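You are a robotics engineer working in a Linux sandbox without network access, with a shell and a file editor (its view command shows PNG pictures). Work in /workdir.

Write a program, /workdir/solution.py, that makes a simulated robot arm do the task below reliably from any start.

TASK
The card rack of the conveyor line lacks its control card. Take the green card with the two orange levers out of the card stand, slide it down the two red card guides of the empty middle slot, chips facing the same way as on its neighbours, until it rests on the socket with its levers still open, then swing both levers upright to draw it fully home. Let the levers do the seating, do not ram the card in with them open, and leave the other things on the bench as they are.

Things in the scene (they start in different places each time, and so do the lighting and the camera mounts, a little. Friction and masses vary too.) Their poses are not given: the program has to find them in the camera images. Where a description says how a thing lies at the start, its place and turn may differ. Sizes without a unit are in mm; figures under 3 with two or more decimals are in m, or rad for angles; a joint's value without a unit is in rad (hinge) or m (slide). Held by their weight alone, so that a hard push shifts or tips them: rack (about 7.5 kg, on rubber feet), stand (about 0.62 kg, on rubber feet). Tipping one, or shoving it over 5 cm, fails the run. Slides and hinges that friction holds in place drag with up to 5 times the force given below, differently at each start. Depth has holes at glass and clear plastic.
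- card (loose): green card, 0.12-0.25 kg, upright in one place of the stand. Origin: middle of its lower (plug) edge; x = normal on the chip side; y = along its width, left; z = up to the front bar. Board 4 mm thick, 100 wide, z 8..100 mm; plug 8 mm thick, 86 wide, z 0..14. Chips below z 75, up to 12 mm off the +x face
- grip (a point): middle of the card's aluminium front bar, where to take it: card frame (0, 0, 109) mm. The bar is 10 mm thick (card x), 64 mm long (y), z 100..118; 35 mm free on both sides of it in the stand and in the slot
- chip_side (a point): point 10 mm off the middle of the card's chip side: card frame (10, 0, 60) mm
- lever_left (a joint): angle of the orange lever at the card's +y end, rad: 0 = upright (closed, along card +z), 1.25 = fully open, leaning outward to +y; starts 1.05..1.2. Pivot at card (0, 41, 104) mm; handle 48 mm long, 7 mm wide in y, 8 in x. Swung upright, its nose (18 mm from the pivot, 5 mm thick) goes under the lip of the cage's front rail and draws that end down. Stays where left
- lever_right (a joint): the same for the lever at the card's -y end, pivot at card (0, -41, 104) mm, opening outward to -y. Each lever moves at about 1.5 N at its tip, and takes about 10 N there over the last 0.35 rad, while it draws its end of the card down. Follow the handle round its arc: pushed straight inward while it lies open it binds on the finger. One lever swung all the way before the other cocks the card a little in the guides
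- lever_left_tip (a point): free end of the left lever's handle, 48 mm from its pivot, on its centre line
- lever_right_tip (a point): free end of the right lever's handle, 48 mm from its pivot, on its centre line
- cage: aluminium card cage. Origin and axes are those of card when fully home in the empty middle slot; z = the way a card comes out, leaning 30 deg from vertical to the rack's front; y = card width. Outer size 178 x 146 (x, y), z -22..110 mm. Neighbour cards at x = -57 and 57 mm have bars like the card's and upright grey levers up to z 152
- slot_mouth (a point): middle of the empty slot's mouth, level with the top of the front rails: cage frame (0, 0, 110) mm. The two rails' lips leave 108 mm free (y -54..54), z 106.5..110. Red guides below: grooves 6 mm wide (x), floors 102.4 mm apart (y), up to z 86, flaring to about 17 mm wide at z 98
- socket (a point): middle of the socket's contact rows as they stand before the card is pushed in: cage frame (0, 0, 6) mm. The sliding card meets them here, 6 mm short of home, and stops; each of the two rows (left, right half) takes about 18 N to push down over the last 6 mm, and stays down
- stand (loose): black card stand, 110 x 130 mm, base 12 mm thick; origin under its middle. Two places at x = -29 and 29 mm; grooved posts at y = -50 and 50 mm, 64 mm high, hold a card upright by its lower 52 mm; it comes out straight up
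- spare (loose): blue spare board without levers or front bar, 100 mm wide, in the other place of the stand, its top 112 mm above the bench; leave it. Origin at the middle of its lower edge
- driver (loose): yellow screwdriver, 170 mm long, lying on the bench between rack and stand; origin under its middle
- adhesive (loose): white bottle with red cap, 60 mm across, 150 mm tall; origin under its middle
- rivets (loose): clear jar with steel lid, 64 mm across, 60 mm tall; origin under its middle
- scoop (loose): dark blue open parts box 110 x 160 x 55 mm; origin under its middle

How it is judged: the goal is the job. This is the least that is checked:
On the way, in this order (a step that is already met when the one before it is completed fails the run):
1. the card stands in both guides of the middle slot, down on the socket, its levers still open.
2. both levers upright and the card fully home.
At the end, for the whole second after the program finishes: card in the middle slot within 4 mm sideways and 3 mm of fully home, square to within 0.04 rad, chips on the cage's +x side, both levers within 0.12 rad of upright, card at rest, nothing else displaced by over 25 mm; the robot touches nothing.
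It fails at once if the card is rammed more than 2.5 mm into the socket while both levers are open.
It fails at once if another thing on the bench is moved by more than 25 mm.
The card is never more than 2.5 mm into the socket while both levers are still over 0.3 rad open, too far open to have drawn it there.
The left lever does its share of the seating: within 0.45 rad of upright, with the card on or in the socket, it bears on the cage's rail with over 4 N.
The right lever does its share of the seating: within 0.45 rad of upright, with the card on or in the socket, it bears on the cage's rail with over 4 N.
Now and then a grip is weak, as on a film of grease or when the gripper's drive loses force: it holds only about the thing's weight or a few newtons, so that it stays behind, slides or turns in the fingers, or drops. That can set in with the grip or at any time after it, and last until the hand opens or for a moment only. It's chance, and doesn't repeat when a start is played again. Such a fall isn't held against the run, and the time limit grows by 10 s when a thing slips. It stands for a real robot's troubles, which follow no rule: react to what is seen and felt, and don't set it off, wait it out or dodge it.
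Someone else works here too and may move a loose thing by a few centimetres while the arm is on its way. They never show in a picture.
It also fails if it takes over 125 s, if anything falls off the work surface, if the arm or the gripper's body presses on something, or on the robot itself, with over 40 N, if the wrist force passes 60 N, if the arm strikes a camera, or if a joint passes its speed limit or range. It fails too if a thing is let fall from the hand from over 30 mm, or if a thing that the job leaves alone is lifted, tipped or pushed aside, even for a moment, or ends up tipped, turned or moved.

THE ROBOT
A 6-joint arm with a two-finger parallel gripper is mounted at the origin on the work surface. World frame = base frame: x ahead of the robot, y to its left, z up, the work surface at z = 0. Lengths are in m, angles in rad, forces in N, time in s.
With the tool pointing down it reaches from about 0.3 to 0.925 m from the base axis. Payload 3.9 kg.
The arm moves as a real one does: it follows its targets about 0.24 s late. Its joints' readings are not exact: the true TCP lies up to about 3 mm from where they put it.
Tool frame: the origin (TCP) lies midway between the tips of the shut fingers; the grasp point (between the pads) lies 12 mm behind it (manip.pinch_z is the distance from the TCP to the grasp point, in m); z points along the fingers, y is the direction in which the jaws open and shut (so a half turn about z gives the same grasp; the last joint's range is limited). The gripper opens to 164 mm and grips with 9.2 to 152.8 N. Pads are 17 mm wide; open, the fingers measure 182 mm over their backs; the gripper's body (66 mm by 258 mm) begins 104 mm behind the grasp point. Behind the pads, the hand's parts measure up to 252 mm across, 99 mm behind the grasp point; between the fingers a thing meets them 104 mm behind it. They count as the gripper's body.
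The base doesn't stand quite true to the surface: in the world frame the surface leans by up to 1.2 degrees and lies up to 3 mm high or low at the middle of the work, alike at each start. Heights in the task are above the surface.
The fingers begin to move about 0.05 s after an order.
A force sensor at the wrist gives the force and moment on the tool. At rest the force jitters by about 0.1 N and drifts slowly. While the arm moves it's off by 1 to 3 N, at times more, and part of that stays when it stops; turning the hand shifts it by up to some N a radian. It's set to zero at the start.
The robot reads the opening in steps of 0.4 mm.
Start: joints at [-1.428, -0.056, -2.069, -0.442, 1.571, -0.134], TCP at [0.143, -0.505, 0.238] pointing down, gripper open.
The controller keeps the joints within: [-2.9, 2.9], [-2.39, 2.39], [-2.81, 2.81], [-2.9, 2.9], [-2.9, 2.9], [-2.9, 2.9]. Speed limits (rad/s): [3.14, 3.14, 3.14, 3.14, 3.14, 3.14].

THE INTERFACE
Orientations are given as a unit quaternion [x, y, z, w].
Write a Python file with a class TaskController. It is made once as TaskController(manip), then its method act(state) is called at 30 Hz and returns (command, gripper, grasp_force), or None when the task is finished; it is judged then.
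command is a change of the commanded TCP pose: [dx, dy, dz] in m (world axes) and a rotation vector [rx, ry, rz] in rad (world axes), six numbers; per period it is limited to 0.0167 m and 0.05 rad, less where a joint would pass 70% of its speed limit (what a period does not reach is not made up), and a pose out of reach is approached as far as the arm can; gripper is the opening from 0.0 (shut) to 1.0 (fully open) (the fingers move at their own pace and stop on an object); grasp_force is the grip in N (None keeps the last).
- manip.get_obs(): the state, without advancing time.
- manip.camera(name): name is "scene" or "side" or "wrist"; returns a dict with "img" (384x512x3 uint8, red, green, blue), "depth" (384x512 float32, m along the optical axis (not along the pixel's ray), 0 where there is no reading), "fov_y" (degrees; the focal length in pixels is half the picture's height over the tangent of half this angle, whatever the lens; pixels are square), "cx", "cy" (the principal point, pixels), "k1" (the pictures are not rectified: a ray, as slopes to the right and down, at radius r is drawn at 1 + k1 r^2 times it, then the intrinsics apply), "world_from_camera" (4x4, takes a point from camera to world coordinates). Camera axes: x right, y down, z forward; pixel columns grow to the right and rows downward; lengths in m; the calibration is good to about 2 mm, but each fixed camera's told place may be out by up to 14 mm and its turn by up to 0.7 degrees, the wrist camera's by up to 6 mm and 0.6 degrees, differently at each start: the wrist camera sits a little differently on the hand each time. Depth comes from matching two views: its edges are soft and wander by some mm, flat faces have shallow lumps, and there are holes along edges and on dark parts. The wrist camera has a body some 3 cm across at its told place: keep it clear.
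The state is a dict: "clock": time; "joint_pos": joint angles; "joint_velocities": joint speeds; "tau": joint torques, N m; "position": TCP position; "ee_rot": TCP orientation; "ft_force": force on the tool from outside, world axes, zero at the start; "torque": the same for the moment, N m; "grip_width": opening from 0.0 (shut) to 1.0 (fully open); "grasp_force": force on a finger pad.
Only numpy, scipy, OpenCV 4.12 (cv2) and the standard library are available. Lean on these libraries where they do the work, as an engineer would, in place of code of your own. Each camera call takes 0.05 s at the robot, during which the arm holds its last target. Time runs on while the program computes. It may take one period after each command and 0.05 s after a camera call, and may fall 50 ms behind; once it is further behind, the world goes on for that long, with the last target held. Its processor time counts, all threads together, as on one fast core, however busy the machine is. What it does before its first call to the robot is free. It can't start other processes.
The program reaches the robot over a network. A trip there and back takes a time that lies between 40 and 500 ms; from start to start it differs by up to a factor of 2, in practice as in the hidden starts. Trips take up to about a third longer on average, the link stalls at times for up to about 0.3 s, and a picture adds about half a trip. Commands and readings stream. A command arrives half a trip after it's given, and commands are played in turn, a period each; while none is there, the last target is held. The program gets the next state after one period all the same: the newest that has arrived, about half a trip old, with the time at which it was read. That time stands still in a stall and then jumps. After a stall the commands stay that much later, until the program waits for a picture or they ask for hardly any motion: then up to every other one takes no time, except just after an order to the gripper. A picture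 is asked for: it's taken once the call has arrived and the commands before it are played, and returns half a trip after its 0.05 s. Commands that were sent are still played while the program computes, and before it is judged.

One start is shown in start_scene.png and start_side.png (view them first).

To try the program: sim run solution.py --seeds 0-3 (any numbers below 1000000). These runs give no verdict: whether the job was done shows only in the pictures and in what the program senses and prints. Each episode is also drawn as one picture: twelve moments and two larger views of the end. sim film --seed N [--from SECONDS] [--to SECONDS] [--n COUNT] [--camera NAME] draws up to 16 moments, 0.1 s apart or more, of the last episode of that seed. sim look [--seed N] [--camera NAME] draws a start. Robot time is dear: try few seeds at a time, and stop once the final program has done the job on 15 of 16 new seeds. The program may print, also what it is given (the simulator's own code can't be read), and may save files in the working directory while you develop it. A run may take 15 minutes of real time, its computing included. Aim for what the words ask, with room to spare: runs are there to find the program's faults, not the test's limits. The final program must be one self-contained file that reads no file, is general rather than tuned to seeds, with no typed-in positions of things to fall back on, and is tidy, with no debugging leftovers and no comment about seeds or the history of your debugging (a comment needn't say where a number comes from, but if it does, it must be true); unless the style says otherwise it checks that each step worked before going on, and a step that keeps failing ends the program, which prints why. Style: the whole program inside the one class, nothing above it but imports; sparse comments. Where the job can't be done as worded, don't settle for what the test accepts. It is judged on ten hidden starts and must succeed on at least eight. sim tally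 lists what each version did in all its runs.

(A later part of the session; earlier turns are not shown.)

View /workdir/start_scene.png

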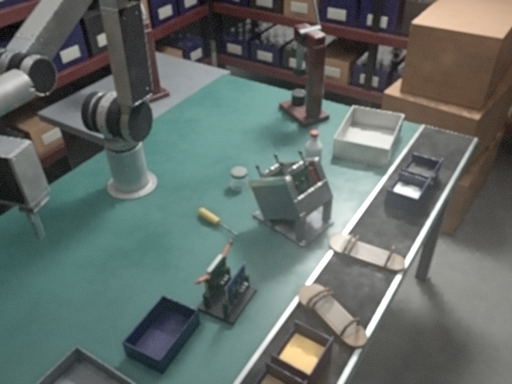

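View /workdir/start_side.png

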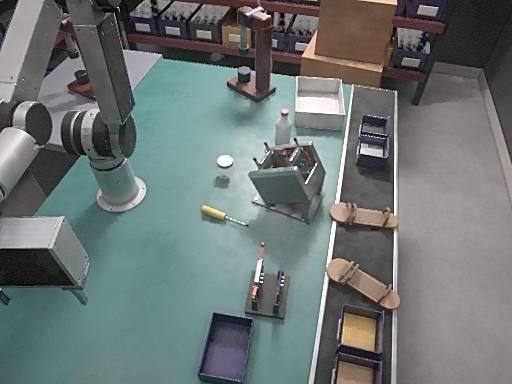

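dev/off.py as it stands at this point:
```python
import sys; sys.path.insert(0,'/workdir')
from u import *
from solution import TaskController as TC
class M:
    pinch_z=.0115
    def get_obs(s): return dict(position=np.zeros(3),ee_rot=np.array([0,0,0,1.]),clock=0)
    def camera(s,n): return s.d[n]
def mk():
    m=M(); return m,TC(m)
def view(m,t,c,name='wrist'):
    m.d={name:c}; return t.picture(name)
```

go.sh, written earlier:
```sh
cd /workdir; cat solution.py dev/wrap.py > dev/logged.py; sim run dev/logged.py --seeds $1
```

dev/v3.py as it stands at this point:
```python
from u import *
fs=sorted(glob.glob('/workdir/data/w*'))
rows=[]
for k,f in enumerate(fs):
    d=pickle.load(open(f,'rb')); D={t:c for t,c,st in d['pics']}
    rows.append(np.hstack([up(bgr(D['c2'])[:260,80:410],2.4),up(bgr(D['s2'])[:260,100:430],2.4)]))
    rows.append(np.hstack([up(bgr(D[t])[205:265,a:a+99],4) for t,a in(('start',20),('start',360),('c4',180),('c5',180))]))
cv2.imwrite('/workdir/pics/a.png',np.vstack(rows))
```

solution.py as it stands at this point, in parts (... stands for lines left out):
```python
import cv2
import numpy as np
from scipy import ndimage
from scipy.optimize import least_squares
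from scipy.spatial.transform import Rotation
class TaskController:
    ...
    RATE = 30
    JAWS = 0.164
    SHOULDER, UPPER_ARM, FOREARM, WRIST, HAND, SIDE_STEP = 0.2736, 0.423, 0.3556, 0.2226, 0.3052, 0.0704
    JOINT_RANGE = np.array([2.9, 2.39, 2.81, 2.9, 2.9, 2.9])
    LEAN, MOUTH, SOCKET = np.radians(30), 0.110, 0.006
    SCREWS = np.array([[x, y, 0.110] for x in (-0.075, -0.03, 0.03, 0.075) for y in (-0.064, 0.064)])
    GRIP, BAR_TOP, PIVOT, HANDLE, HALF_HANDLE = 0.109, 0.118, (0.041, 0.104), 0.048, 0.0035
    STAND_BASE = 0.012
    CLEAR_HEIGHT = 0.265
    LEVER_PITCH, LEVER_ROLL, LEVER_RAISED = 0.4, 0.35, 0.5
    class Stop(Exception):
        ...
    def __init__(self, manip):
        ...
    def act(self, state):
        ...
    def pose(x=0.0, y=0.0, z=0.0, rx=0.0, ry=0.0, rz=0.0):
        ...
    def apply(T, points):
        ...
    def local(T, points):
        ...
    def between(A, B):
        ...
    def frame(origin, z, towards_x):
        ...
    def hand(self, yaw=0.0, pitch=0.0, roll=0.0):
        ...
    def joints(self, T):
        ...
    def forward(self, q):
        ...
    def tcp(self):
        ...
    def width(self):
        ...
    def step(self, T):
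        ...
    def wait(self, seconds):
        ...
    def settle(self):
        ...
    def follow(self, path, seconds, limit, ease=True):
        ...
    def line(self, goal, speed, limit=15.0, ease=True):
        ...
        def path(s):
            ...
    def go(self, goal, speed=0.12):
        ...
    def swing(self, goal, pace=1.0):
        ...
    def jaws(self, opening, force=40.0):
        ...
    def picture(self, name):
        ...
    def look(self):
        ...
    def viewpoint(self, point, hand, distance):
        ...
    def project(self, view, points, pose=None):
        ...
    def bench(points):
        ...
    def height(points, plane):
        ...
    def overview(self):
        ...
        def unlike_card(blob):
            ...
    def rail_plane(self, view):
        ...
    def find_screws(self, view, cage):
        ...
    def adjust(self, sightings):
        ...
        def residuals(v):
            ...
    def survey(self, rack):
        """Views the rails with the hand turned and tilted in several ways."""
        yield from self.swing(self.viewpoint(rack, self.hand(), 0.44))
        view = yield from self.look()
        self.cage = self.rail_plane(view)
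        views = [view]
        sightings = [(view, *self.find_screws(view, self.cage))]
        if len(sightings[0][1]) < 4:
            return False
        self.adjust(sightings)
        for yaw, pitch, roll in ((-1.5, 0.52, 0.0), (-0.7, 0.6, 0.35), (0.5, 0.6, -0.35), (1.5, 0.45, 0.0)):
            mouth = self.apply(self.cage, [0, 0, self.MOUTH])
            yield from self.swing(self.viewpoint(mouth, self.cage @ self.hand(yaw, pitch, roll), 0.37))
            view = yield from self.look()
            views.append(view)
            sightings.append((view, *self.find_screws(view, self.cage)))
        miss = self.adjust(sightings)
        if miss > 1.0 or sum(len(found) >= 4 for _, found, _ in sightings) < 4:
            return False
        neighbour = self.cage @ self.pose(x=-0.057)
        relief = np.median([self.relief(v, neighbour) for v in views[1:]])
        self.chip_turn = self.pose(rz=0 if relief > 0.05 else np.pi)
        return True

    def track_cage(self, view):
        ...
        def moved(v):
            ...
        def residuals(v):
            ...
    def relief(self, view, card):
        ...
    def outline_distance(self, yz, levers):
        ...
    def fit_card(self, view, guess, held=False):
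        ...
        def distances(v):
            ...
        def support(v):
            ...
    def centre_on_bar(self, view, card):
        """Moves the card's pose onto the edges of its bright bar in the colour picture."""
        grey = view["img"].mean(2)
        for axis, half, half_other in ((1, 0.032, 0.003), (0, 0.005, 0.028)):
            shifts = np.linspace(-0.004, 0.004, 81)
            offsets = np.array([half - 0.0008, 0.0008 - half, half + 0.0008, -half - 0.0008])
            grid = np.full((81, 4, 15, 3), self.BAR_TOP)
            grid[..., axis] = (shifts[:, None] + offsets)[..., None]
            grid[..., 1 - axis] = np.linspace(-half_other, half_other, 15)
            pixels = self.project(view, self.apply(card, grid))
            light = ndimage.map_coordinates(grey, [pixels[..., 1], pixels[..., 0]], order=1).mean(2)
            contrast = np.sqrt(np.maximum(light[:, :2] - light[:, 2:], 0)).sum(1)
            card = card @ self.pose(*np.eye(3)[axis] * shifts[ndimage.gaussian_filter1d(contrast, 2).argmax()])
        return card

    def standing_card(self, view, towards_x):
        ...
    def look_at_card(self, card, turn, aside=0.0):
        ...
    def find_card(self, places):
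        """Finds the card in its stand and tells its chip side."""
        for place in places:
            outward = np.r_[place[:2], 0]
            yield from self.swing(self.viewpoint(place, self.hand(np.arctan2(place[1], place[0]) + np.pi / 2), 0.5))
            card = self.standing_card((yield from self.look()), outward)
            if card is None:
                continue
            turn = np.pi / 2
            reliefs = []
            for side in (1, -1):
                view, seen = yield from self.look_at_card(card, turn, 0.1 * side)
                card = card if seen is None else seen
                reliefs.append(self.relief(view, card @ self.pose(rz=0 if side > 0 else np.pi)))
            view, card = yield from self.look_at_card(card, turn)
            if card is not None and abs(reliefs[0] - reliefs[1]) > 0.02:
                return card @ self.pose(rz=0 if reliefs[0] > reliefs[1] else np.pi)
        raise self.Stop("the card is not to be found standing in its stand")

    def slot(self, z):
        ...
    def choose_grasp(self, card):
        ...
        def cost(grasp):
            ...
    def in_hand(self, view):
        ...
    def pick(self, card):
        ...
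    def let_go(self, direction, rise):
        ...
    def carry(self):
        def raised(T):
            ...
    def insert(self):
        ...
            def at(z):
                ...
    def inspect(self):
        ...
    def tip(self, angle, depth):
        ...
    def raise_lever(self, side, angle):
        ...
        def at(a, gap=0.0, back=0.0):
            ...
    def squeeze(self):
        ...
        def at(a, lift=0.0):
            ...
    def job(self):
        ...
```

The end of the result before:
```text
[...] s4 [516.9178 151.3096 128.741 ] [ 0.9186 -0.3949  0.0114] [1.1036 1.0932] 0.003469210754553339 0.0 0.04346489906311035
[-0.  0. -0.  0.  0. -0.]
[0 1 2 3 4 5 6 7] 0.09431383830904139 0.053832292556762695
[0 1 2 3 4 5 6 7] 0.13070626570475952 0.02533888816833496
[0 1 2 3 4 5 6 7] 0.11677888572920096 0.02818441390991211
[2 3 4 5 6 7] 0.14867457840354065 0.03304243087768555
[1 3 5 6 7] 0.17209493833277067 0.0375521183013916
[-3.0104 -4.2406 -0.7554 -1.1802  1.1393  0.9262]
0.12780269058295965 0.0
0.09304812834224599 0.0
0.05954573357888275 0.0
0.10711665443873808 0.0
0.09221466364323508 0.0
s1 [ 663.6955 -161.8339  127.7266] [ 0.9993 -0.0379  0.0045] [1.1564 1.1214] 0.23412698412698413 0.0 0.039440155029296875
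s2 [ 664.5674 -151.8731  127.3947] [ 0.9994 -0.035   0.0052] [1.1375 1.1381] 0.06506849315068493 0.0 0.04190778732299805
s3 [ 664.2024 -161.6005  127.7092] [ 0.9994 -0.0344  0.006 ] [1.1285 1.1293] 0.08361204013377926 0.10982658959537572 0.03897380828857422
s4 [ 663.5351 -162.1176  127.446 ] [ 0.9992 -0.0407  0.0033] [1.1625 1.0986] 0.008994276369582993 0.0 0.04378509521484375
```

```bash
cd /workdir; python3 - <<'E'
s=open('solution.py').read()
s=s.replace("""for axis, half, half_other in ((1, 0.032, 0.003), (0, 0.005, 0.028)):
            shifts = np.linspace(-0.004, 0.004, 81)""","""for axis, half, half_other, reach in ((1, 0.032, 0.003, 0.012), (0, 0.005, 0.028, 0.003)):
            shifts = np.arange(-reach, reach, 0.0001)""").replace("np.full((81, 4, 15, 3)","np.full((len(shifts), 4, 15, 3)")
s=s.replace("turn, 0.1 * side)","turn, 0.13 * side)").replace("relief > 0.05","relief > 0.03")
open('solution.py','w').write(s)
E
bash dev/go.sh 1
```

```text
seed 1: ran (78.88 s, 0.47 s of it while the program computed)
  peaks (forces smoothed over 0.04 s; joint_speed as a share of its limit): {'wrist_N': 12.6, 'joint_speed': 0.44}
  printed:
       4.8 adjust [8] miss 0.15 [ 0. -0.  0. -0.  0. -0.] mouth [ 0.5518 -0.2354  0.1722]
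      15.0 adjust [8, 8, 7, 7, 8] miss 0.28 [ 3.3263 -1.7845  0.0778  2.0928  0.3433 10.1369] mouth [ 0.5547 -0.239   0.1719]
      15.0 relief 0.053
      15.0 relief 0.077
      15.0 relief 0.055
      15.0 relief 0.080
      15.0 end survey True maxF 3.7
      17.7 fit False (array([ 2. , -0.7,  5. ]), array([1.13, 1.15]))
      17.7 card [517.  150.8 127.3] [ 0.9178 -0.3969  0.0101]
      19.8 fit False (array([-1.6, -0. , -5.2]), array([1.12, 1.05]))
      19.8 card [517.5 151.3 126.9] [ 0.9179 -0.3967  0.0124]
      19.8 relief 0.083
      22.0 fit False (array([1.3, 0.1, 8.8]), array([1.11, 1.09]))
      22.0 card [516.7 151.1 128.5] [ 0.9189 -0.3944  0.0089]
      22.0 relief 0.000
      23.8 fit False (array([-1.2, -0.3, -9.4]), array([1.11, 1.09]))
      23.8 card [517.1 151.1 127.5] [ 0.9181 -0.3962  0.0097]
      23.8 end find_card  maxF 4.2
      23.8 grasp x [ 0. -1. -0.] z [-0.  0. -1.]
      29.7 fit True (array([-0., -0.,  0.]), array([1.11, 1.09]))
      32.7 fit True (array([-0., -0.,  0.]), array([1.11, 1.09]))
      34.5 fit True (array([-0., -0.,  0.]), array([1.11, 1.09]))
      34.5 in_hand 0.0 w 0.0095
      34.9 end pick True maxF 3.3
      38.9 end carry None maxF 4.2
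      40.3 track 4 [-0.3 -0.  -1. ]
      40.3 fit True (array([0., 0., 0.]), array([1.11, 1.09]))
      40.3 in_hand 0.0 w 0.0095
      45.4 fit True (array([-0., -0.,  0.]), array([1.11, 1.09]))
      45.4 in_hand 0.0 w 0.0099
      48.1 end insert True maxF 3.0
      49.6 end let_go None maxF 5.9
      52.7 track 8 [ 0.1 -0.   0.6]
      52.7 fit False (array([ 1.4, -0.3, 13. ]), array([1.12, 1.09]))
      52.7 end inspect 0.005726140196383511 maxF 3.0
      59.1 end raise_lever None maxF 10.3
      65.9 end raise_lever None maxF 5.5
      75.5 end squeeze None maxF 12.9
      77.3 track 8 [-0.   0.  -0.2]
      77.3 fit False (array([-1.2, -6.5,  1.9]), array([0.04, 0.03]))
      77.3 end inspect -0.0004526638057835153 maxF 2.7
    Done: the card is home and both levers are upright.
    file /workdir/data/r14335916.pkl maxq [1.43 0.44 2.4  1.42 2.03 2.41]
seed 1 drawn, picture: /workdir/pics/film_23_1.png
1 run
```

View /workdir/pics/film_23_1.png

```bash
cd /workdir/dev; cat > show.py <<'E'
from off import *
f=sys.argv[1] if len(sys.argv)>1 and sys.argv[1]!='-' else sorted(glob.glob('/workdir/data/r*'))[-1]
d=pickle.load(open(f,'rb'))
ims=[]
for n,ph,t,v,c in d['pics']:
    if n!='wrist':continue
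    im=bgr(v)[:270];cv2.putText(im,'%s %.1f'%(ph,t),(3,266),0,.45,(0,255,255));ims.append(im)
ims=ims[int(sys.argv[2]) if len(sys.argv)>2 else 1:][:18]
while len(ims)%3: ims.append(ims[0]*0)
cv2.imwrite('/workdir/pics/a.png',np.vstack([np.hstack(ims[i:i+3]) for i in range(0,len(ims),3)]))
E
cat > trace.py <<'E'
from off import *
f=sys.argv[1] if sys.argv[1]!='-' else sorted(glob.glob('/workdir/data/r*'))[-1]
d=pickle.load(open(f,'rb')); a,b,k=map(float,sys.argv[2:5]); C=d['cage']
for st,T,o,g,ph in [l for l in d['log'] if a<=l[0]['clock']<=b][::int(k)]:
    print('%6.2f'%st['clock'],(TC.local(C,st['position'])*1e3).round(1),(TC.local(C,T[:3,3])*1e3).round(1),'F',(st['ft_force']@C[:3,:3]).round(1),'o %.1f w %.1f g %.0f'%(o*1e3,st['grip_width']*164,st['grasp_force']),ph)
E
python3 show.py; python3 trace.py - 40 50 6;  python3 trace.py - 54.5 75.5 6
```

View /workdir/pics/a.png

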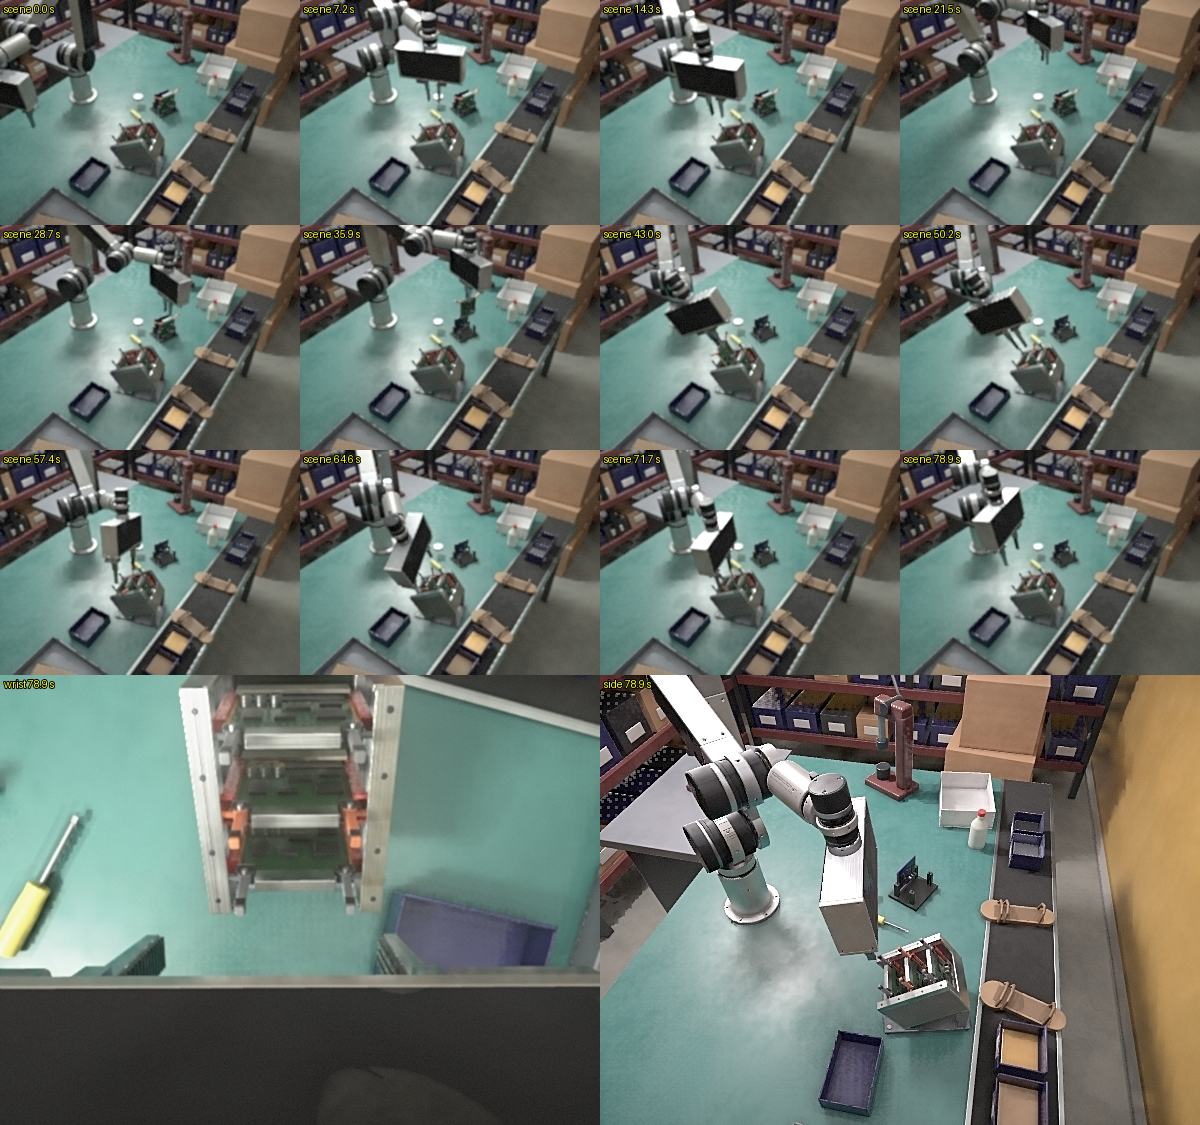

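```text
 40.28 [  0.2  -0.  218.4] [  0.2  -0.  218. ] F [-1.   0.3 -1.2] o 0.0 w 9.5 g 50 insert/follow
 40.54 [  0.2  -0.  218.4] [ -0.    0.  208.9] F [-1.1  0.5 -1.3] o 0.0 w 9.5 g 50 insert/follow
 40.73 [  0.2  -0.3 218.1] [ -0.    0.  205.5] F [-1.1  0.1 -1. ] o 0.0 w 9.9 g 15 insert/follow
 40.92 [ -0.1  -0.3 212.7] [ -0.    0.  201.9] F [-0.6  0.3 -1.1] o 0.0 w 9.9 g 15 insert/follow
 41.13 [ -0.1  -0.1 207.3] [ -0.    0.  198.3] F [-0.4  0.  -1.2] o 0.0 w 9.9 g 15 insert/follow
 41.34 [ -0.   -0.  203.4] [ -0.    0.  194.7] F [-0.5  0.1 -1.1] o 0.0 w 9.9 g 15 insert/follow
 41.46 [ -0.    0.  201.3] [ -0.    0.  191.1] F [-0.7 -0.  -0. ] o 0.0 w 9.9 g 15 insert/follow
 41.73 [ -0.    0.  196.6] [ -0.    0.  187.5] F [-0.9  0.3 -1. ] o 0.0 w 9.9 g 15 insert/follow
 41.94 [ -0.   -0.  193.6] [ -0.    0.  183.9] F [-0.6  0.5 -1.2] o 0.0 w 9.9 g 15 insert/follow
 42.14 [ -0.1  -0.  190.2] [ -0.   -0.  180.3] F [-1.1  0.2 -0.7] o 0.0 w 9.9 g 15 insert/follow
 42.33 [ -0.1  -0.  186.8] [ -0.   -0.  176.7] F [-0.3  0.1 -1.3] o 0.0 w 9.9 g 15 insert/follow
 42.53 [ -0.1  -0.  183.2] [ -0.   -0.  173.1] F [-0.6  0.5 -1.4] o 0.0 w 9.9 g 15 insert/follow
 42.73 [ -0.1  -0.  179.6] [ -0.   -0.  169.5] F [-1.   0.2 -0.9] o 0.0 w 9.9 g 15 insert/follow
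 42.92 [ -0.1  -0.  176.3] [ -0.   -0.  166.5] F [-1.1  0.4 -1.2] o 0.0 w 9.9 g 15 insert/follow
 43.12 [ -0.   -0.  172.5] [ -0.   -0.  163.5] F [-1.5  0.5 -0.7] o 0.0 w 9.9 g 15 insert/follow
 43.35 [ -0.   -0.  168.5] [ -0.   -0.  156.5] F [-1.   0.  -1.1] o 0.0 w 9.9 g 15 insert/follow
 43.54 [ -0.   -0.1 166. ] [ -0.   -0.  146.8] F [-1.2  0.4 -1. ] o 0.0 w 9.9 g 15 insert/follow
 43.75 [ -0.   -0.1 161.2] [ -0.  -0. 136.] F [-0.9 -0.2 -0.6] o 0.0 w 9.9 g 15 insert/follow
 43.93 [  0.   -0.1 154.2] [ -0.  -0. 126.] F [-1.2  0.  -0.5] o 0.0 w 9.9 g 15 insert/follow
 44.14 [ -0.1  -0.1 143.9] [ -0.   -0.  118.5] F [-0.9  0.2 -1.2] o 0.0 w 9.9 g 15 insert/follow
 44.33 [ -0.   -0.1 134.3] [ -0.   -0.  114.8] F [-0.9  0.2 -1.3] o 0.0 w 9.9 g 15 insert/follow
 44.55 [ -0.   -0.1 124. ] [ -0.   -0.  114.5] F [-0.6 -0.1 -1.5] o 0.0 w 9.9 g 15 insert/look
 44.73 [ -0.1  -0.1 118.1] [ -0.   -0.  114.5] F [-1.   0.2 -1.6] o 0.0 w 9.9 g 15 insert/look
 44.94 [ -0.1   0.  115.2] [ -0.   -0.  114.5] F [-0.8 -0.2 -1.1] o 0.0 w 9.9 g 15 insert/look
 45.52 [ -0.   -0.  114.5] [ -0.1  -0.1 114.1] F [-0.9 -0.1 -1.2] o 0.0 w 9.9 g 15 insert/follow
 45.72 [ -0.   -0.  114.6] [ -0.1  -0.  110.7] F [-0.8 -0.2 -1.1] o 0.0 w 9.9 g 15 insert/follow
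 45.91 [ -0.   -0.  114.1] [ -0.1  -0.  106.4] F [-1.  -0.1 -1. ] o 0.0 w 9.9 g 15 insert/follow
 46.09 [ -0.1   0.  112. ] [ -0.   -0.  104.5] F [-1.2  0.8 -1. ] o 0.0 w 9.9 g 15 insert/follow
 46.32 [ -0.2   0.2 107.8] [ -0.   -0.  104.5] F [-1.1  0.5 -1.1] o 0.0 w 9.9 g 15 insert
 46.50 [ -0.4   0.4 105.2] [ -0.   -0.  104.5] F [-0.7  0.4 -0.9] o 0.0 w 9.9 g 15 insert
 46.70 [ -0.4   0.4 104.5] [ -0.   -0.  104.3] F [-0.6 -0.2 -1.1] o 0.0 w 9.9 g 15 insert/follow
 46.91 [ -0.3   0.2 104.4] [ -0.   -0.  103.9] F [-0.8  0.  -1.2] o 0.0 w 9.9 g 15 insert/follow
 47.11 [ -0.2   0.  104.4] [ -0.   -0.  103.5] F [-0.7  0.1 -1.2] o 0.0 w 9.9 g 15 insert/follow
 47.32 [ -0.1   0.  104.1] [ -0.   -0.  103.1] F [-0.9  0.1 -1.2] o 0.0 w 9.9 g 15 insert/follow
 47.49 [ -0.1   0.  103.7] [ -0.   -0.  102.7] F [-0.9 -0.1 -1. ] o 0.0 w 9.9 g 15 insert/follow
 47.72 [ -0.    0.  103.3] [ -0.   -0.  102.3] F [-0.7 -0.1 -1.2] o 0.0 w 9.9 g 15 insert/follow
 47.88 [ -0.   0. 103.] [ -0.   -0.  101.9] F [-0.7 -0.  -1.1] o 0.0 w 9.9 g 15 insert/follow
 48.11 [ -0.    0.  102.5] [ -0.   -0.  101.5] F [-0.6 -0.  -1.2] o 0.0 w 9.9 g 15 insert/follow
 48.30 [ -0.    0.  102.1] [ -0.   -0.  101.5] F [-0.5  0.1 -1.2] o 0.0 w 9.9 g 15 let_go
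 48.51 [  0.1  -0.2 101.9] [ -0.   -0.  101.5] F [-0.8 -0.1  1.9] o 36.0 w 9.9 g 15 let_go
 48.67 [  0.1  -0.3 101.9] [ -0.   -0.  101.5] F [-1.5  0.4  5. ] o 36.0 w 9.9 g 15 let_go
 48.91 [  0.2  -0.1 101.6] [ -0.   -0.  101.5] F [0.4 0.  0.2] o 36.0 w 31.4 g 0 let_go
 49.10 [  0.1   0.  101.5] [ -0.   -0.  113.6] F [ 0.3 -0.1  0.5] o 36.0 w 35.8 g 0 let_go/follow
 49.31 [  0.1  -0.  101.5] [ -0.   -0.  148.2] F [ 0.4 -0.2  0.5] o 36.0 w 35.8 g 0 let_go/follow
 49.52 [  0.2   0.2 109.2] [ -0.   -0.  174.5] F [-0.1 -0.7 -1. ] o 36.0 w 35.8 g 0 let_go/follow
 49.71 [ -0.1   0.4 134.2] [ -0.1  -0.3 176.9] F [ 0.2 -1.5 -0.6] o 36.0 w 35.8 g 0 inspect/follow
 49.91 [  0.3   0.1 162.5] [ -0.1  -1.5 178.9] F [0.2 0.5 2. ] o 36.0 w 35.8 g 0 inspect/follow
 54.51 [ 24.3  27.4 185.2] [ 20.5  24.  176.1] F [ 0.3  1.3 -0.1] o 164.0 w 163.9 g 0 raise_lever/follow
 54.72 [ 24.1  27.3 184.2] [ 15.1  19.  163.4] F [0.5 1.  0.1] o 164.0 w 163.9 g 0 raise_lever/follow
 54.92 [ 21.9  25.2 178.6] [  9.7  13.9 150.7] F [-0.   1.   0.2] o 164.0 w 163.9 g 0 raise_lever/follow
 55.12 [ 16.9  20.5 167.2] [  6.4  10.8 142.8] F [0.4 1.4 0.3] o 164.0 w 163.9 g 0 raise_lever/follow
 55.33 [ 11.5  15.5 154.9] [  6.1   9.7 142. ] F [ 1.4  1.2 -0.1] o 164.0 w 163.9 g 0 raise_lever/follow
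 55.52 [  7.7  12.  145.8] [  6.6   6.  143.2] F [ 0.4  1.1 -0.5] o 164.0 w 163.9 g 0 raise_lever/follow
 55.71 [  6.3  10.3 142.8] [  6.8   4.7 143.7] F [ 0.8  1.2 -0.4] o 164.0 w 163.9 g 0 raise_lever/follow
 55.92 [  5.9   7.6 142.8] [  6.8   4.4 144.4] F [ 0.3  1.9 -0.3] o 164.0 w 163.9 g 0 raise_lever/follow
 56.12 [  6.7   5.3 143.6] [  6.8   3.8 146. ] F [ 0.7  1.4 -0.4] o 164.0 w 163.9 g 0 raise_lever/follow
 56.31 [  6.5   4.8 143.7] [  6.8   2.7 148.2] F [ 0.4  2.3 -0.1] o 164.0 w 163.9 g 0 raise_lever/follow
 56.52 [  6.5   4.1 145. ] [  6.8   1.2 150.8] F [ 0.2  1.2 -1.2] o 164.0 w 163.9 g 0 raise_lever/follow
 56.72 [  6.6   3.2 147.1] [  6.8  -0.7 153.8] F [ 0.8  1.8 -1.1] o 164.0 w 163.9 g 0 raise_lever/follow
 56.90 [  6.7   2.1 149.3] [  6.8  -3.  156.7] F [ 0.8  2.1 -1.2] o 164.0 w 163.9 g 1 raise_lever/follow
 57.11 [  6.7   0.5 152.1] [  6.8  -5.5 159.5] F [ 0.6  3.1 -2. ] o 164.0 w 163.9 g 1 raise_lever/follow
 57.32 [  6.8  -1.7 155.1] [  6.8  -8.  161.9] F [ 0.4  5.3 -1.5] o 164.0 w 163.9 g 2 raise_lever/follow
 57.52 [  6.9  -4.  158. ] [  6.8 -10.3 163.8] F [0.2 7.7 1.1] o 164.0 w 163.9 g 3 raise_lever/follow
 57.72 [  7.   -6.3 160.5] [  6.8 -12.1 165.2] F [0.6 8.9 2.9] o 164.0 w 163.9 g 3 raise_lever/follow
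 57.91 [  7.   -8.7 162.7] [  6.8 -13.4 166. ] F [0.  9.1 3.7] o 164.0 w 163.9 g 3 raise_lever/follow
 58.12 [  7.  -11.  164.5] [  6.8 -13.9 166.4] F [-0.   7.4  3.6] o 164.0 w 163.9 g 2 raise_lever/follow
 58.30 [  6.9 -12.6 165.7] [  6.8 -13.9 166.4] F [-0.   6.7  1.8] o 164.0 w 163.9 g 2 raise_lever
 58.52 [  6.9 -13.7 166.4] [  6.6 -12.7 166. ] F [-0.   6.3  2. ] o 164.0 w 163.9 g 2 raise_lever/follow
 58.73 [  7.  -13.9 166.6] [  6.9  -8.4 166.8] F [0.1 6.1 2. ] o 164.0 w 163.9 g 2 raise_lever/follow
 58.92 [  7.1 -13.9 166.7] [ 16.    0.1 188.2] F [-0.1  4.9  1. ] o 164.0 w 163.9 g 2 raise_lever/follow
 59.12 [  7.2 -11.  167.3] [ 20.7   4.3 199.2] F [ 0.2  0.9 -0.7] o 164.0 w 163.9 g 0 raise_lever/follow
 59.32 [ 11.2  -4.  178.7] [ 20.9  -2.7 188.5] F [ 0.6  1.4 -1.2] o 164.0 w 163.9 g 0 raise_lever/follow
 59.52 [ 18.3   2.  194.1] [ 20.  -14.1 174.2] F [1.  1.7 0.5] o 164.0 w 163.9 g 0 raise_lever/follow
 59.72 [ 20.8   2.  194.8] [ 19.9 -22.2 172.1] F [0.1 3.3 1.1] o 164.0 w 163.9 g 0 raise_lever/follow
 59.90 [ 21.2  -5.2 184.2] [ 22.5 -25.9 181. ] F [ 0.2  2.1 -0.3] o 164.0 w 163.9 g 0 raise_lever/follow
 60.08 [ 20.4 -14.6 173.5] [ 24.3 -26.9 186.6] F [-0.   2.1 -0.4] o 164.0 w 163.9 g 0 raise_lever/follow
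 60.32 [ 20.5 -22.7 173.8] [ 24.3 -26.9 186.6] F [ 0.6 -1.  -1.1] o 164.0 w 163.9 g 0 raise_lever
 60.52 [ 22.8 -25.8 182.1] [ 24.3 -26.9 186.6] F [-0.4 -0.4  0.1] o 164.0 w 163.9 g 0 raise_lever
 60.72 [ 24.1 -26.5 185.8] [ 24.3 -26.9 186.6] F [0.5 0.5 0.3] o 164.0 w 163.9 g 0 raise_lever
 60.92 [ 24.3 -26.6 186.5] [ 24.3 -26.9 186.6] F [ 0.5  1.  -0. ] o 164.0 w 163.9 g 0 raise_lever
 61.08 [ 24.3 -26.8 186.6] [ 23.5 -26.2 184.8] F [ 0.3  0.9 -0. ] o 164.0 w 163.9 g 0 raise_lever/follow
 61.31 [ 24.3 -26.9 186.6] [ 19.9 -22.9 176.4] F [0.4 0.9 0.1] o 164.0 w 163.9 g 0 raise_lever/follow
 61.52 [ 24.3 -27.1 186.1] [ 14.6 -17.9 163.9] F [0.7 0.3 0.6] o 164.0 w 163.9 g 0 raise_lever/follow
 61.72 [ 21.2 -24.8 179.9] [  9.5 -13.1 151.7] F [0.9 0.2 0. ] o 164.0 w 163.9 g 0 raise_lever/follow
 61.92 [ 16.5 -19.9 168.3] [  6.4 -10.2 144.3] F [ 0.6  1.6 -0.1] o 164.0 w 163.9 g 0 raise_lever/follow
 62.12 [ 11.4 -15.  156.2] [  6.1  -9.1 143.6] F [ 1.   0.  -0.5] o 164.0 w 163.9 g 0 raise_lever/follow
 62.33 [  7.7 -11.4 147.4] [  6.6  -5.4 144.8] F [ 0.2  1.2 -0.2] o 164.0 w 163.9 g 0 raise_lever/follow
 62.50 [  6.4  -9.9 144.4] [  6.8  -4.1 145.3] F [ 0.3  0.5 -0.3] o 164.0 w 163.9 g 0 raise_lever/follow
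 62.73 [  6.2  -6.7 144.1] [  6.8  -3.8 145.9] F [ 0.5  0.5 -0.5] o 164.0 w 163.9 g 0 raise_lever/follow
 62.92 [  6.7  -4.7 145. ] [  6.8  -3.2 147.4] F [ 0.6  0.7 -0.3] o 164.0 w 163.9 g 0 raise_lever/follow
 63.12 [  7.   -4.3 145.7] [  6.8  -2.1 149.4] F [ 0.5  0.5 -0.2] o 164.0 w 163.9 g 0 raise_lever/follow
 63.32 [  7.   -3.6 146.8] [  6.8  -0.6 151.9] F [ 0.9 -0.1 -1.2] o 164.0 w 163.9 g 0 raise_lever/follow
 63.51 [  7.1  -2.5 148.4] [  6.8   1.3 154.6] F [ 0.5 -0.8 -0.7] o 164.0 w 163.9 g 1 raise_lever/follow
 63.73 [  7.2  -1.  150.9] [  6.8   3.5 157.4] F [ 0.5 -1.5  0.2] o 164.0 w 163.9 g 1 raise_lever/follow
 63.92 [  7.    0.5 153.4] [  6.8   5.9 159.9] F [ 0.9 -2.4 -0.9] o 164.0 w 163.9 g 2 raise_lever/follow
 64.11 [  7.    2.2 156.1] [  6.8   8.2 162.1] F [ 1.2 -2.7 -0.2] o 164.0 w 163.9 g 2 raise_lever/follow
 64.33 [  6.9   4.4 159.1] [  6.8  10.4 163.9] F [ 1.1 -4.1  1.1] o 164.0 w 163.9 g 2 raise_lever/follow
 64.51 [  6.6   6.3 161.4] [  6.8  12.2 165.2] F [ 1.7 -4.5  1.8] o 164.0 w 163.9 g 2 raise_lever/follow
 64.72 [  6.5   8.5 163.6] [  6.8  13.4 166.1] F [ 1.6 -4.   1.8] o 164.0 w 163.9 g 2 raise_lever/follow
 64.92 [  6.4  10.5 164.9] [  6.8  13.9 166.4] F [ 1.1 -3.9  2.1] o 164.0 w 163.9 g 2 raise_lever/follow
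 65.11 [  6.3  12.3 165.7] [  6.8  13.9 166.4] F [ 0.3 -3.8  2.4] o 164.0 w 163.9 g 2 raise_lever
 65.32 [  6.4  13.4 166.3] [  6.6  12.7 166. ] F [ 0.4 -3.5  2.1] o 164.0 w 163.9 g 2 raise_lever/follow
 65.52 [  6.6  13.7 166.4] [  7.1   8.2 167.1] F [ 0.1 -3.4  2.3] o 164.0 w 163.9 g 2 raise_lever/follow
 65.71 [  6.7  13.8 166.4] [ 17.1  -1.1 190.8] F [ 0.8 -3.3  2.9] o 164.0 w 163.9 g 2 raise_lever/follow
 65.89 [  6.5  12.3 165.3] [ 19.9  -4.7 198.5] F [-0.2  0.7 -1.4] o 164.0 w 163.9 g 0 squeeze/follow
 66.08 [ 11.3   5.8 176.1] [ 10.2  -4.8 189.7] F [0.  0.7 0.2] o 164.0 w 163.9 g 0 squeeze/follow
 66.30 [ 18.6  -2.3 193.4] [ -0.6  -1.5 187.3] F [ 1.6 -0.7  1.1] o 164.0 w 163.9 g 0 squeeze/follow
 66.52 [ 14.2  -5.7 192.6] [ -3.3  -0.  188.3] F [ 1.5 -0.8  0.2] o 164.0 w 163.9 g 0 squeeze
 66.72 [  4.3  -4.2 187.6] [ -3.3  -0.  188.3] F [ 0.6  1.8 -0.3] o 164.0 w 163.9 g 0 squeeze
 66.91 [ -1.2  -1.6 188. ] [ -3.3  -0.  188.3] F [-0.2  0.9  0.1] o 164.0 w 163.9 g 0 squeeze
 67.12 [ -2.8  -0.7 188.4] [ -3.3  -0.  188.3] F [0.4 1.2 0.3] o 164.0 w 163.9 g 0 squeeze
 67.31 [ -3.2  -0.3 188.4] [ -3.3  -0.  188.3] F [0.4 1.  0.3] o 164.0 w 163.9 g 0 squeeze
 67.53 [ -3.3  -0.1 188.3] [ -3.3  -0.  181.5] F [ 0.6  0.9 -0.2] o 164.0 w 163.9 g 0 squeeze/follow
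 67.69 [ -3.3  -0.  188.3] [ -3.3  -0.  164.8] F [ 0.4  0.8 -0. ] o 164.0 w 163.9 g 0 squeeze/follow
 67.92 [ -2.7  -0.2 185.6] [ -3.3  -0.  147.3] F [1.2 0.5 1.1] o 164.0 w 163.9 g 0 squeeze/follow
 68.12 [ -3.   -0.2 172.7] [ -3.3  -0.  138.5] F [1.6 0.5 0.4] o 164.0 w 163.9 g 0 squeeze/follow
 68.30 [ -3.2  -0.1 157.8] [ -3.3  -0.  138.3] F [ 0.5 -0.3 -1.5] o 145.7 w 163.9 g 0 squeeze
 68.53 [ -3.4   0.  143.2] [ -3.3  -0.  138.3] F [ 0.6  1.1 -0.7] o 145.7 w 161.5 g 0 squeeze
 68.69 [ -3.3  -0.  139.5] [ -3.3  -0.  138.3] F [0.3 0.7 0. ] o 145.7 w 146.8 g 0 squeeze
 68.92 [ -3.2  -0.1 138.5] [ -3.3  -0.  139.7] F [0.3 0.9 0.2] o 144.6 w 145.6 g 0 squeeze
 69.11 [ -3.2  -0.1 138.4] [ -3.3  -0.  140.5] F [0.3 0.8 0.2] o 142.4 w 145.6 g 0 squeeze
 69.31 [ -3.3   0.  138.5] [ -3.3  -0.  141.4] F [ 0.2  0.3 -0.1] o 140.1 w 144.4 g 0 squeeze
 69.48 [ -3.5   0.6 139.2] [ -3.3  -0.  142.2] F [ 0.4  0.9 -1.4] o 137.8 w 142.4 g 2 squeeze
 69.72 [ -3.8   0.6 140.4] [ -3.3  -0.  142.9] F [ 0.6  1.1 -1.5] o 135.4 w 139.6 g 2 squeeze
 69.92 [ -3.6   0.2 141.6] [ -3.3  -0.  143.6] F [ 0.2  1.9 -0.8] o 132.9 w 137.3 g 2 squeeze
 70.12 [ -3.4   0.1 142.5] [ -3.3  -0.  144.2] F [ 0.5  2.4 -0.8] o 130.5 w 134.9 g 3 squeeze
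 70.31 [ -3.3   0.1 143.1] [ -3.3  -0.  144.8] F [ 0.7  2.7 -1.1] o 128.0 w 132.5 g 3 squeeze
 70.52 [ -3.3   0.1 143.8] [ -3.3  -0.  145.4] F [ 0.5  2.5 -1.6] o 125.4 w 130.1 g 3 squeeze
 70.71 [ -3.3   0.  144.5] [ -3.3  -0.  145.8] F [ 0.1  2.5 -2. ] o 122.8 w 127.7 g 3 squeeze
 70.90 [ -3.3   0.  145. ] [ -3.3  -0.  145.7] F [ 0.2  2.5 -2.4] o 120.2 w 125.3 g 3 squeeze
 71.12 [ -3.3   0.  145.5] [ -3.3  -0.  145.5] F [ 0.5  2.3 -3.1] o 117.5 w 122.5 g 4 squeeze
 71.30 [ -3.2  -0.  145.8] [ -3.3  -0.  145.4] F [-0.1  3.6  0.4] o 114.8 w 120.2 g 6 squeeze
 71.52 [ -3.1  -0.2 145.9] [ -3.3  -0.  145.5] F [-1.   5.6  7.3] o 112.1 w 117.4 g 9 squeeze
 71.71 [ -3.   -0.2 146. ] [ -3.3  -0.  145.9] F [-0.9  5.6  8.3] o 109.3 w 114.6 g 9 squeeze
 71.92 [ -3.   -0.2 146. ] [ -3.3  -0.  146.2] F [-0.   5.8  7.3] o 106.5 w 111.8 g 8 squeeze
 72.07 [ -2.9  -0.2 146. ] [ -3.3  -0.  146.3] F [-0.1  5.3  4.7] o 103.7 w 109.8 g 8 squeeze
 72.33 [ -3.1  -0.  146.1] [ -3.3  -0.  146.1] F [0.5 4.  0.4] o 100.9 w 106.2 g 8 squeeze
 72.52 [ -3.1   0.1 146.1] [ -3.3  -0.  145.7] F [ 1.4  3.4 -2.5] o 98.1 w 103.4 g 8 squeeze
 72.67 [ -3.1   0.2 146.1] [ -3.3  -0.  145.1] F [ 1.5  2.9 -5.4] o 95.2 w 101.5 g 8 squeeze
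 72.89 [ -3.1   0.2 146. ] [ -3.3  -0.  144.1] F [  1.1   2.2 -10.8] o 92.4 w 98.3 g 9 squeeze
 73.08 [ -3.2   0.3 145.8] [ -3.3  -0.  143.5] F [  2.1   1.6 -11.4] o 89.5 w 95.5 g 9 squeeze
 73.33 [ -3.1  -0.1 145.2] [ -3.3  -0.  142.9] F [ 1.2  4.5 -6.5] o 86.6 w 91.9 g 9 squeeze
 73.51 [ -3.1  -0.4 144.8] [ -3.3  -0.  142.7] F [ 0.2  6.1 -3.2] o 83.7 w 89.5 g 9 squeeze
 73.69 [ -2.9  -0.3 144.3] [ -3.3  -0.  142.7] F [-0.4  9.6  2.5] o 80.8 w 87.1 g 23 squeeze
 73.92 [ -2.9  -0.4 144. ] [ -3.3  -0.  142.9] F [-1.3  9.2  4.1] o 77.9 w 84.3 g 48 squeeze
 74.11 [ -2.9  -0.3 143.8] [ -3.3  -0.  142.9] F [-1.   9.2  2.3] o 77.9 w 82.4 g 67 squeeze
 74.32 [ -2.9  -0.3 143.7] [ -3.3  -0.  142.9] F [ 1.5  6.4 -4.3] o 77.9 w 80.4 g 89 squeeze
 74.52 [ -2.9  -0.2 143.6] [ -3.3  -0.  142.9] F [-1.1  5.7 -2.8] o 77.9 w 80.0 g 90 squeeze
 74.71 [ -2.9  -0.2 143.6] [ -3.3  -0.  142.9] F [ 0.2  5.2 -3.1] o 105.0 w 80.0 g 90 squeeze
 74.92 [ -3.1  -0.7 143.8] [ -3.3  -0.  142.9] F [ 0.4  3.5 -2.3] o 105.0 w 85.9 g 25 squeeze
 75.11 [ -3.2  -1.3 143.9] [ -2.2  -0.  145.5] F [ 0.5  1.1 -0.1] o 105.0 w 103.8 g 0 squeeze/follow
 75.32 [ -3.3  -1.  143.6] [  9.9  -0.  174.1] F [ 0.6  1.1 -0.3] o 105.0 w 105.0 g 0 squeeze/follow
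 75.47 [ -3.5  -0.7 143.3] [ 16.    0.  189.5] F [ 0.9  1.  -0. ] o 105.0 w 105.0 g 0 inspect/follow
```

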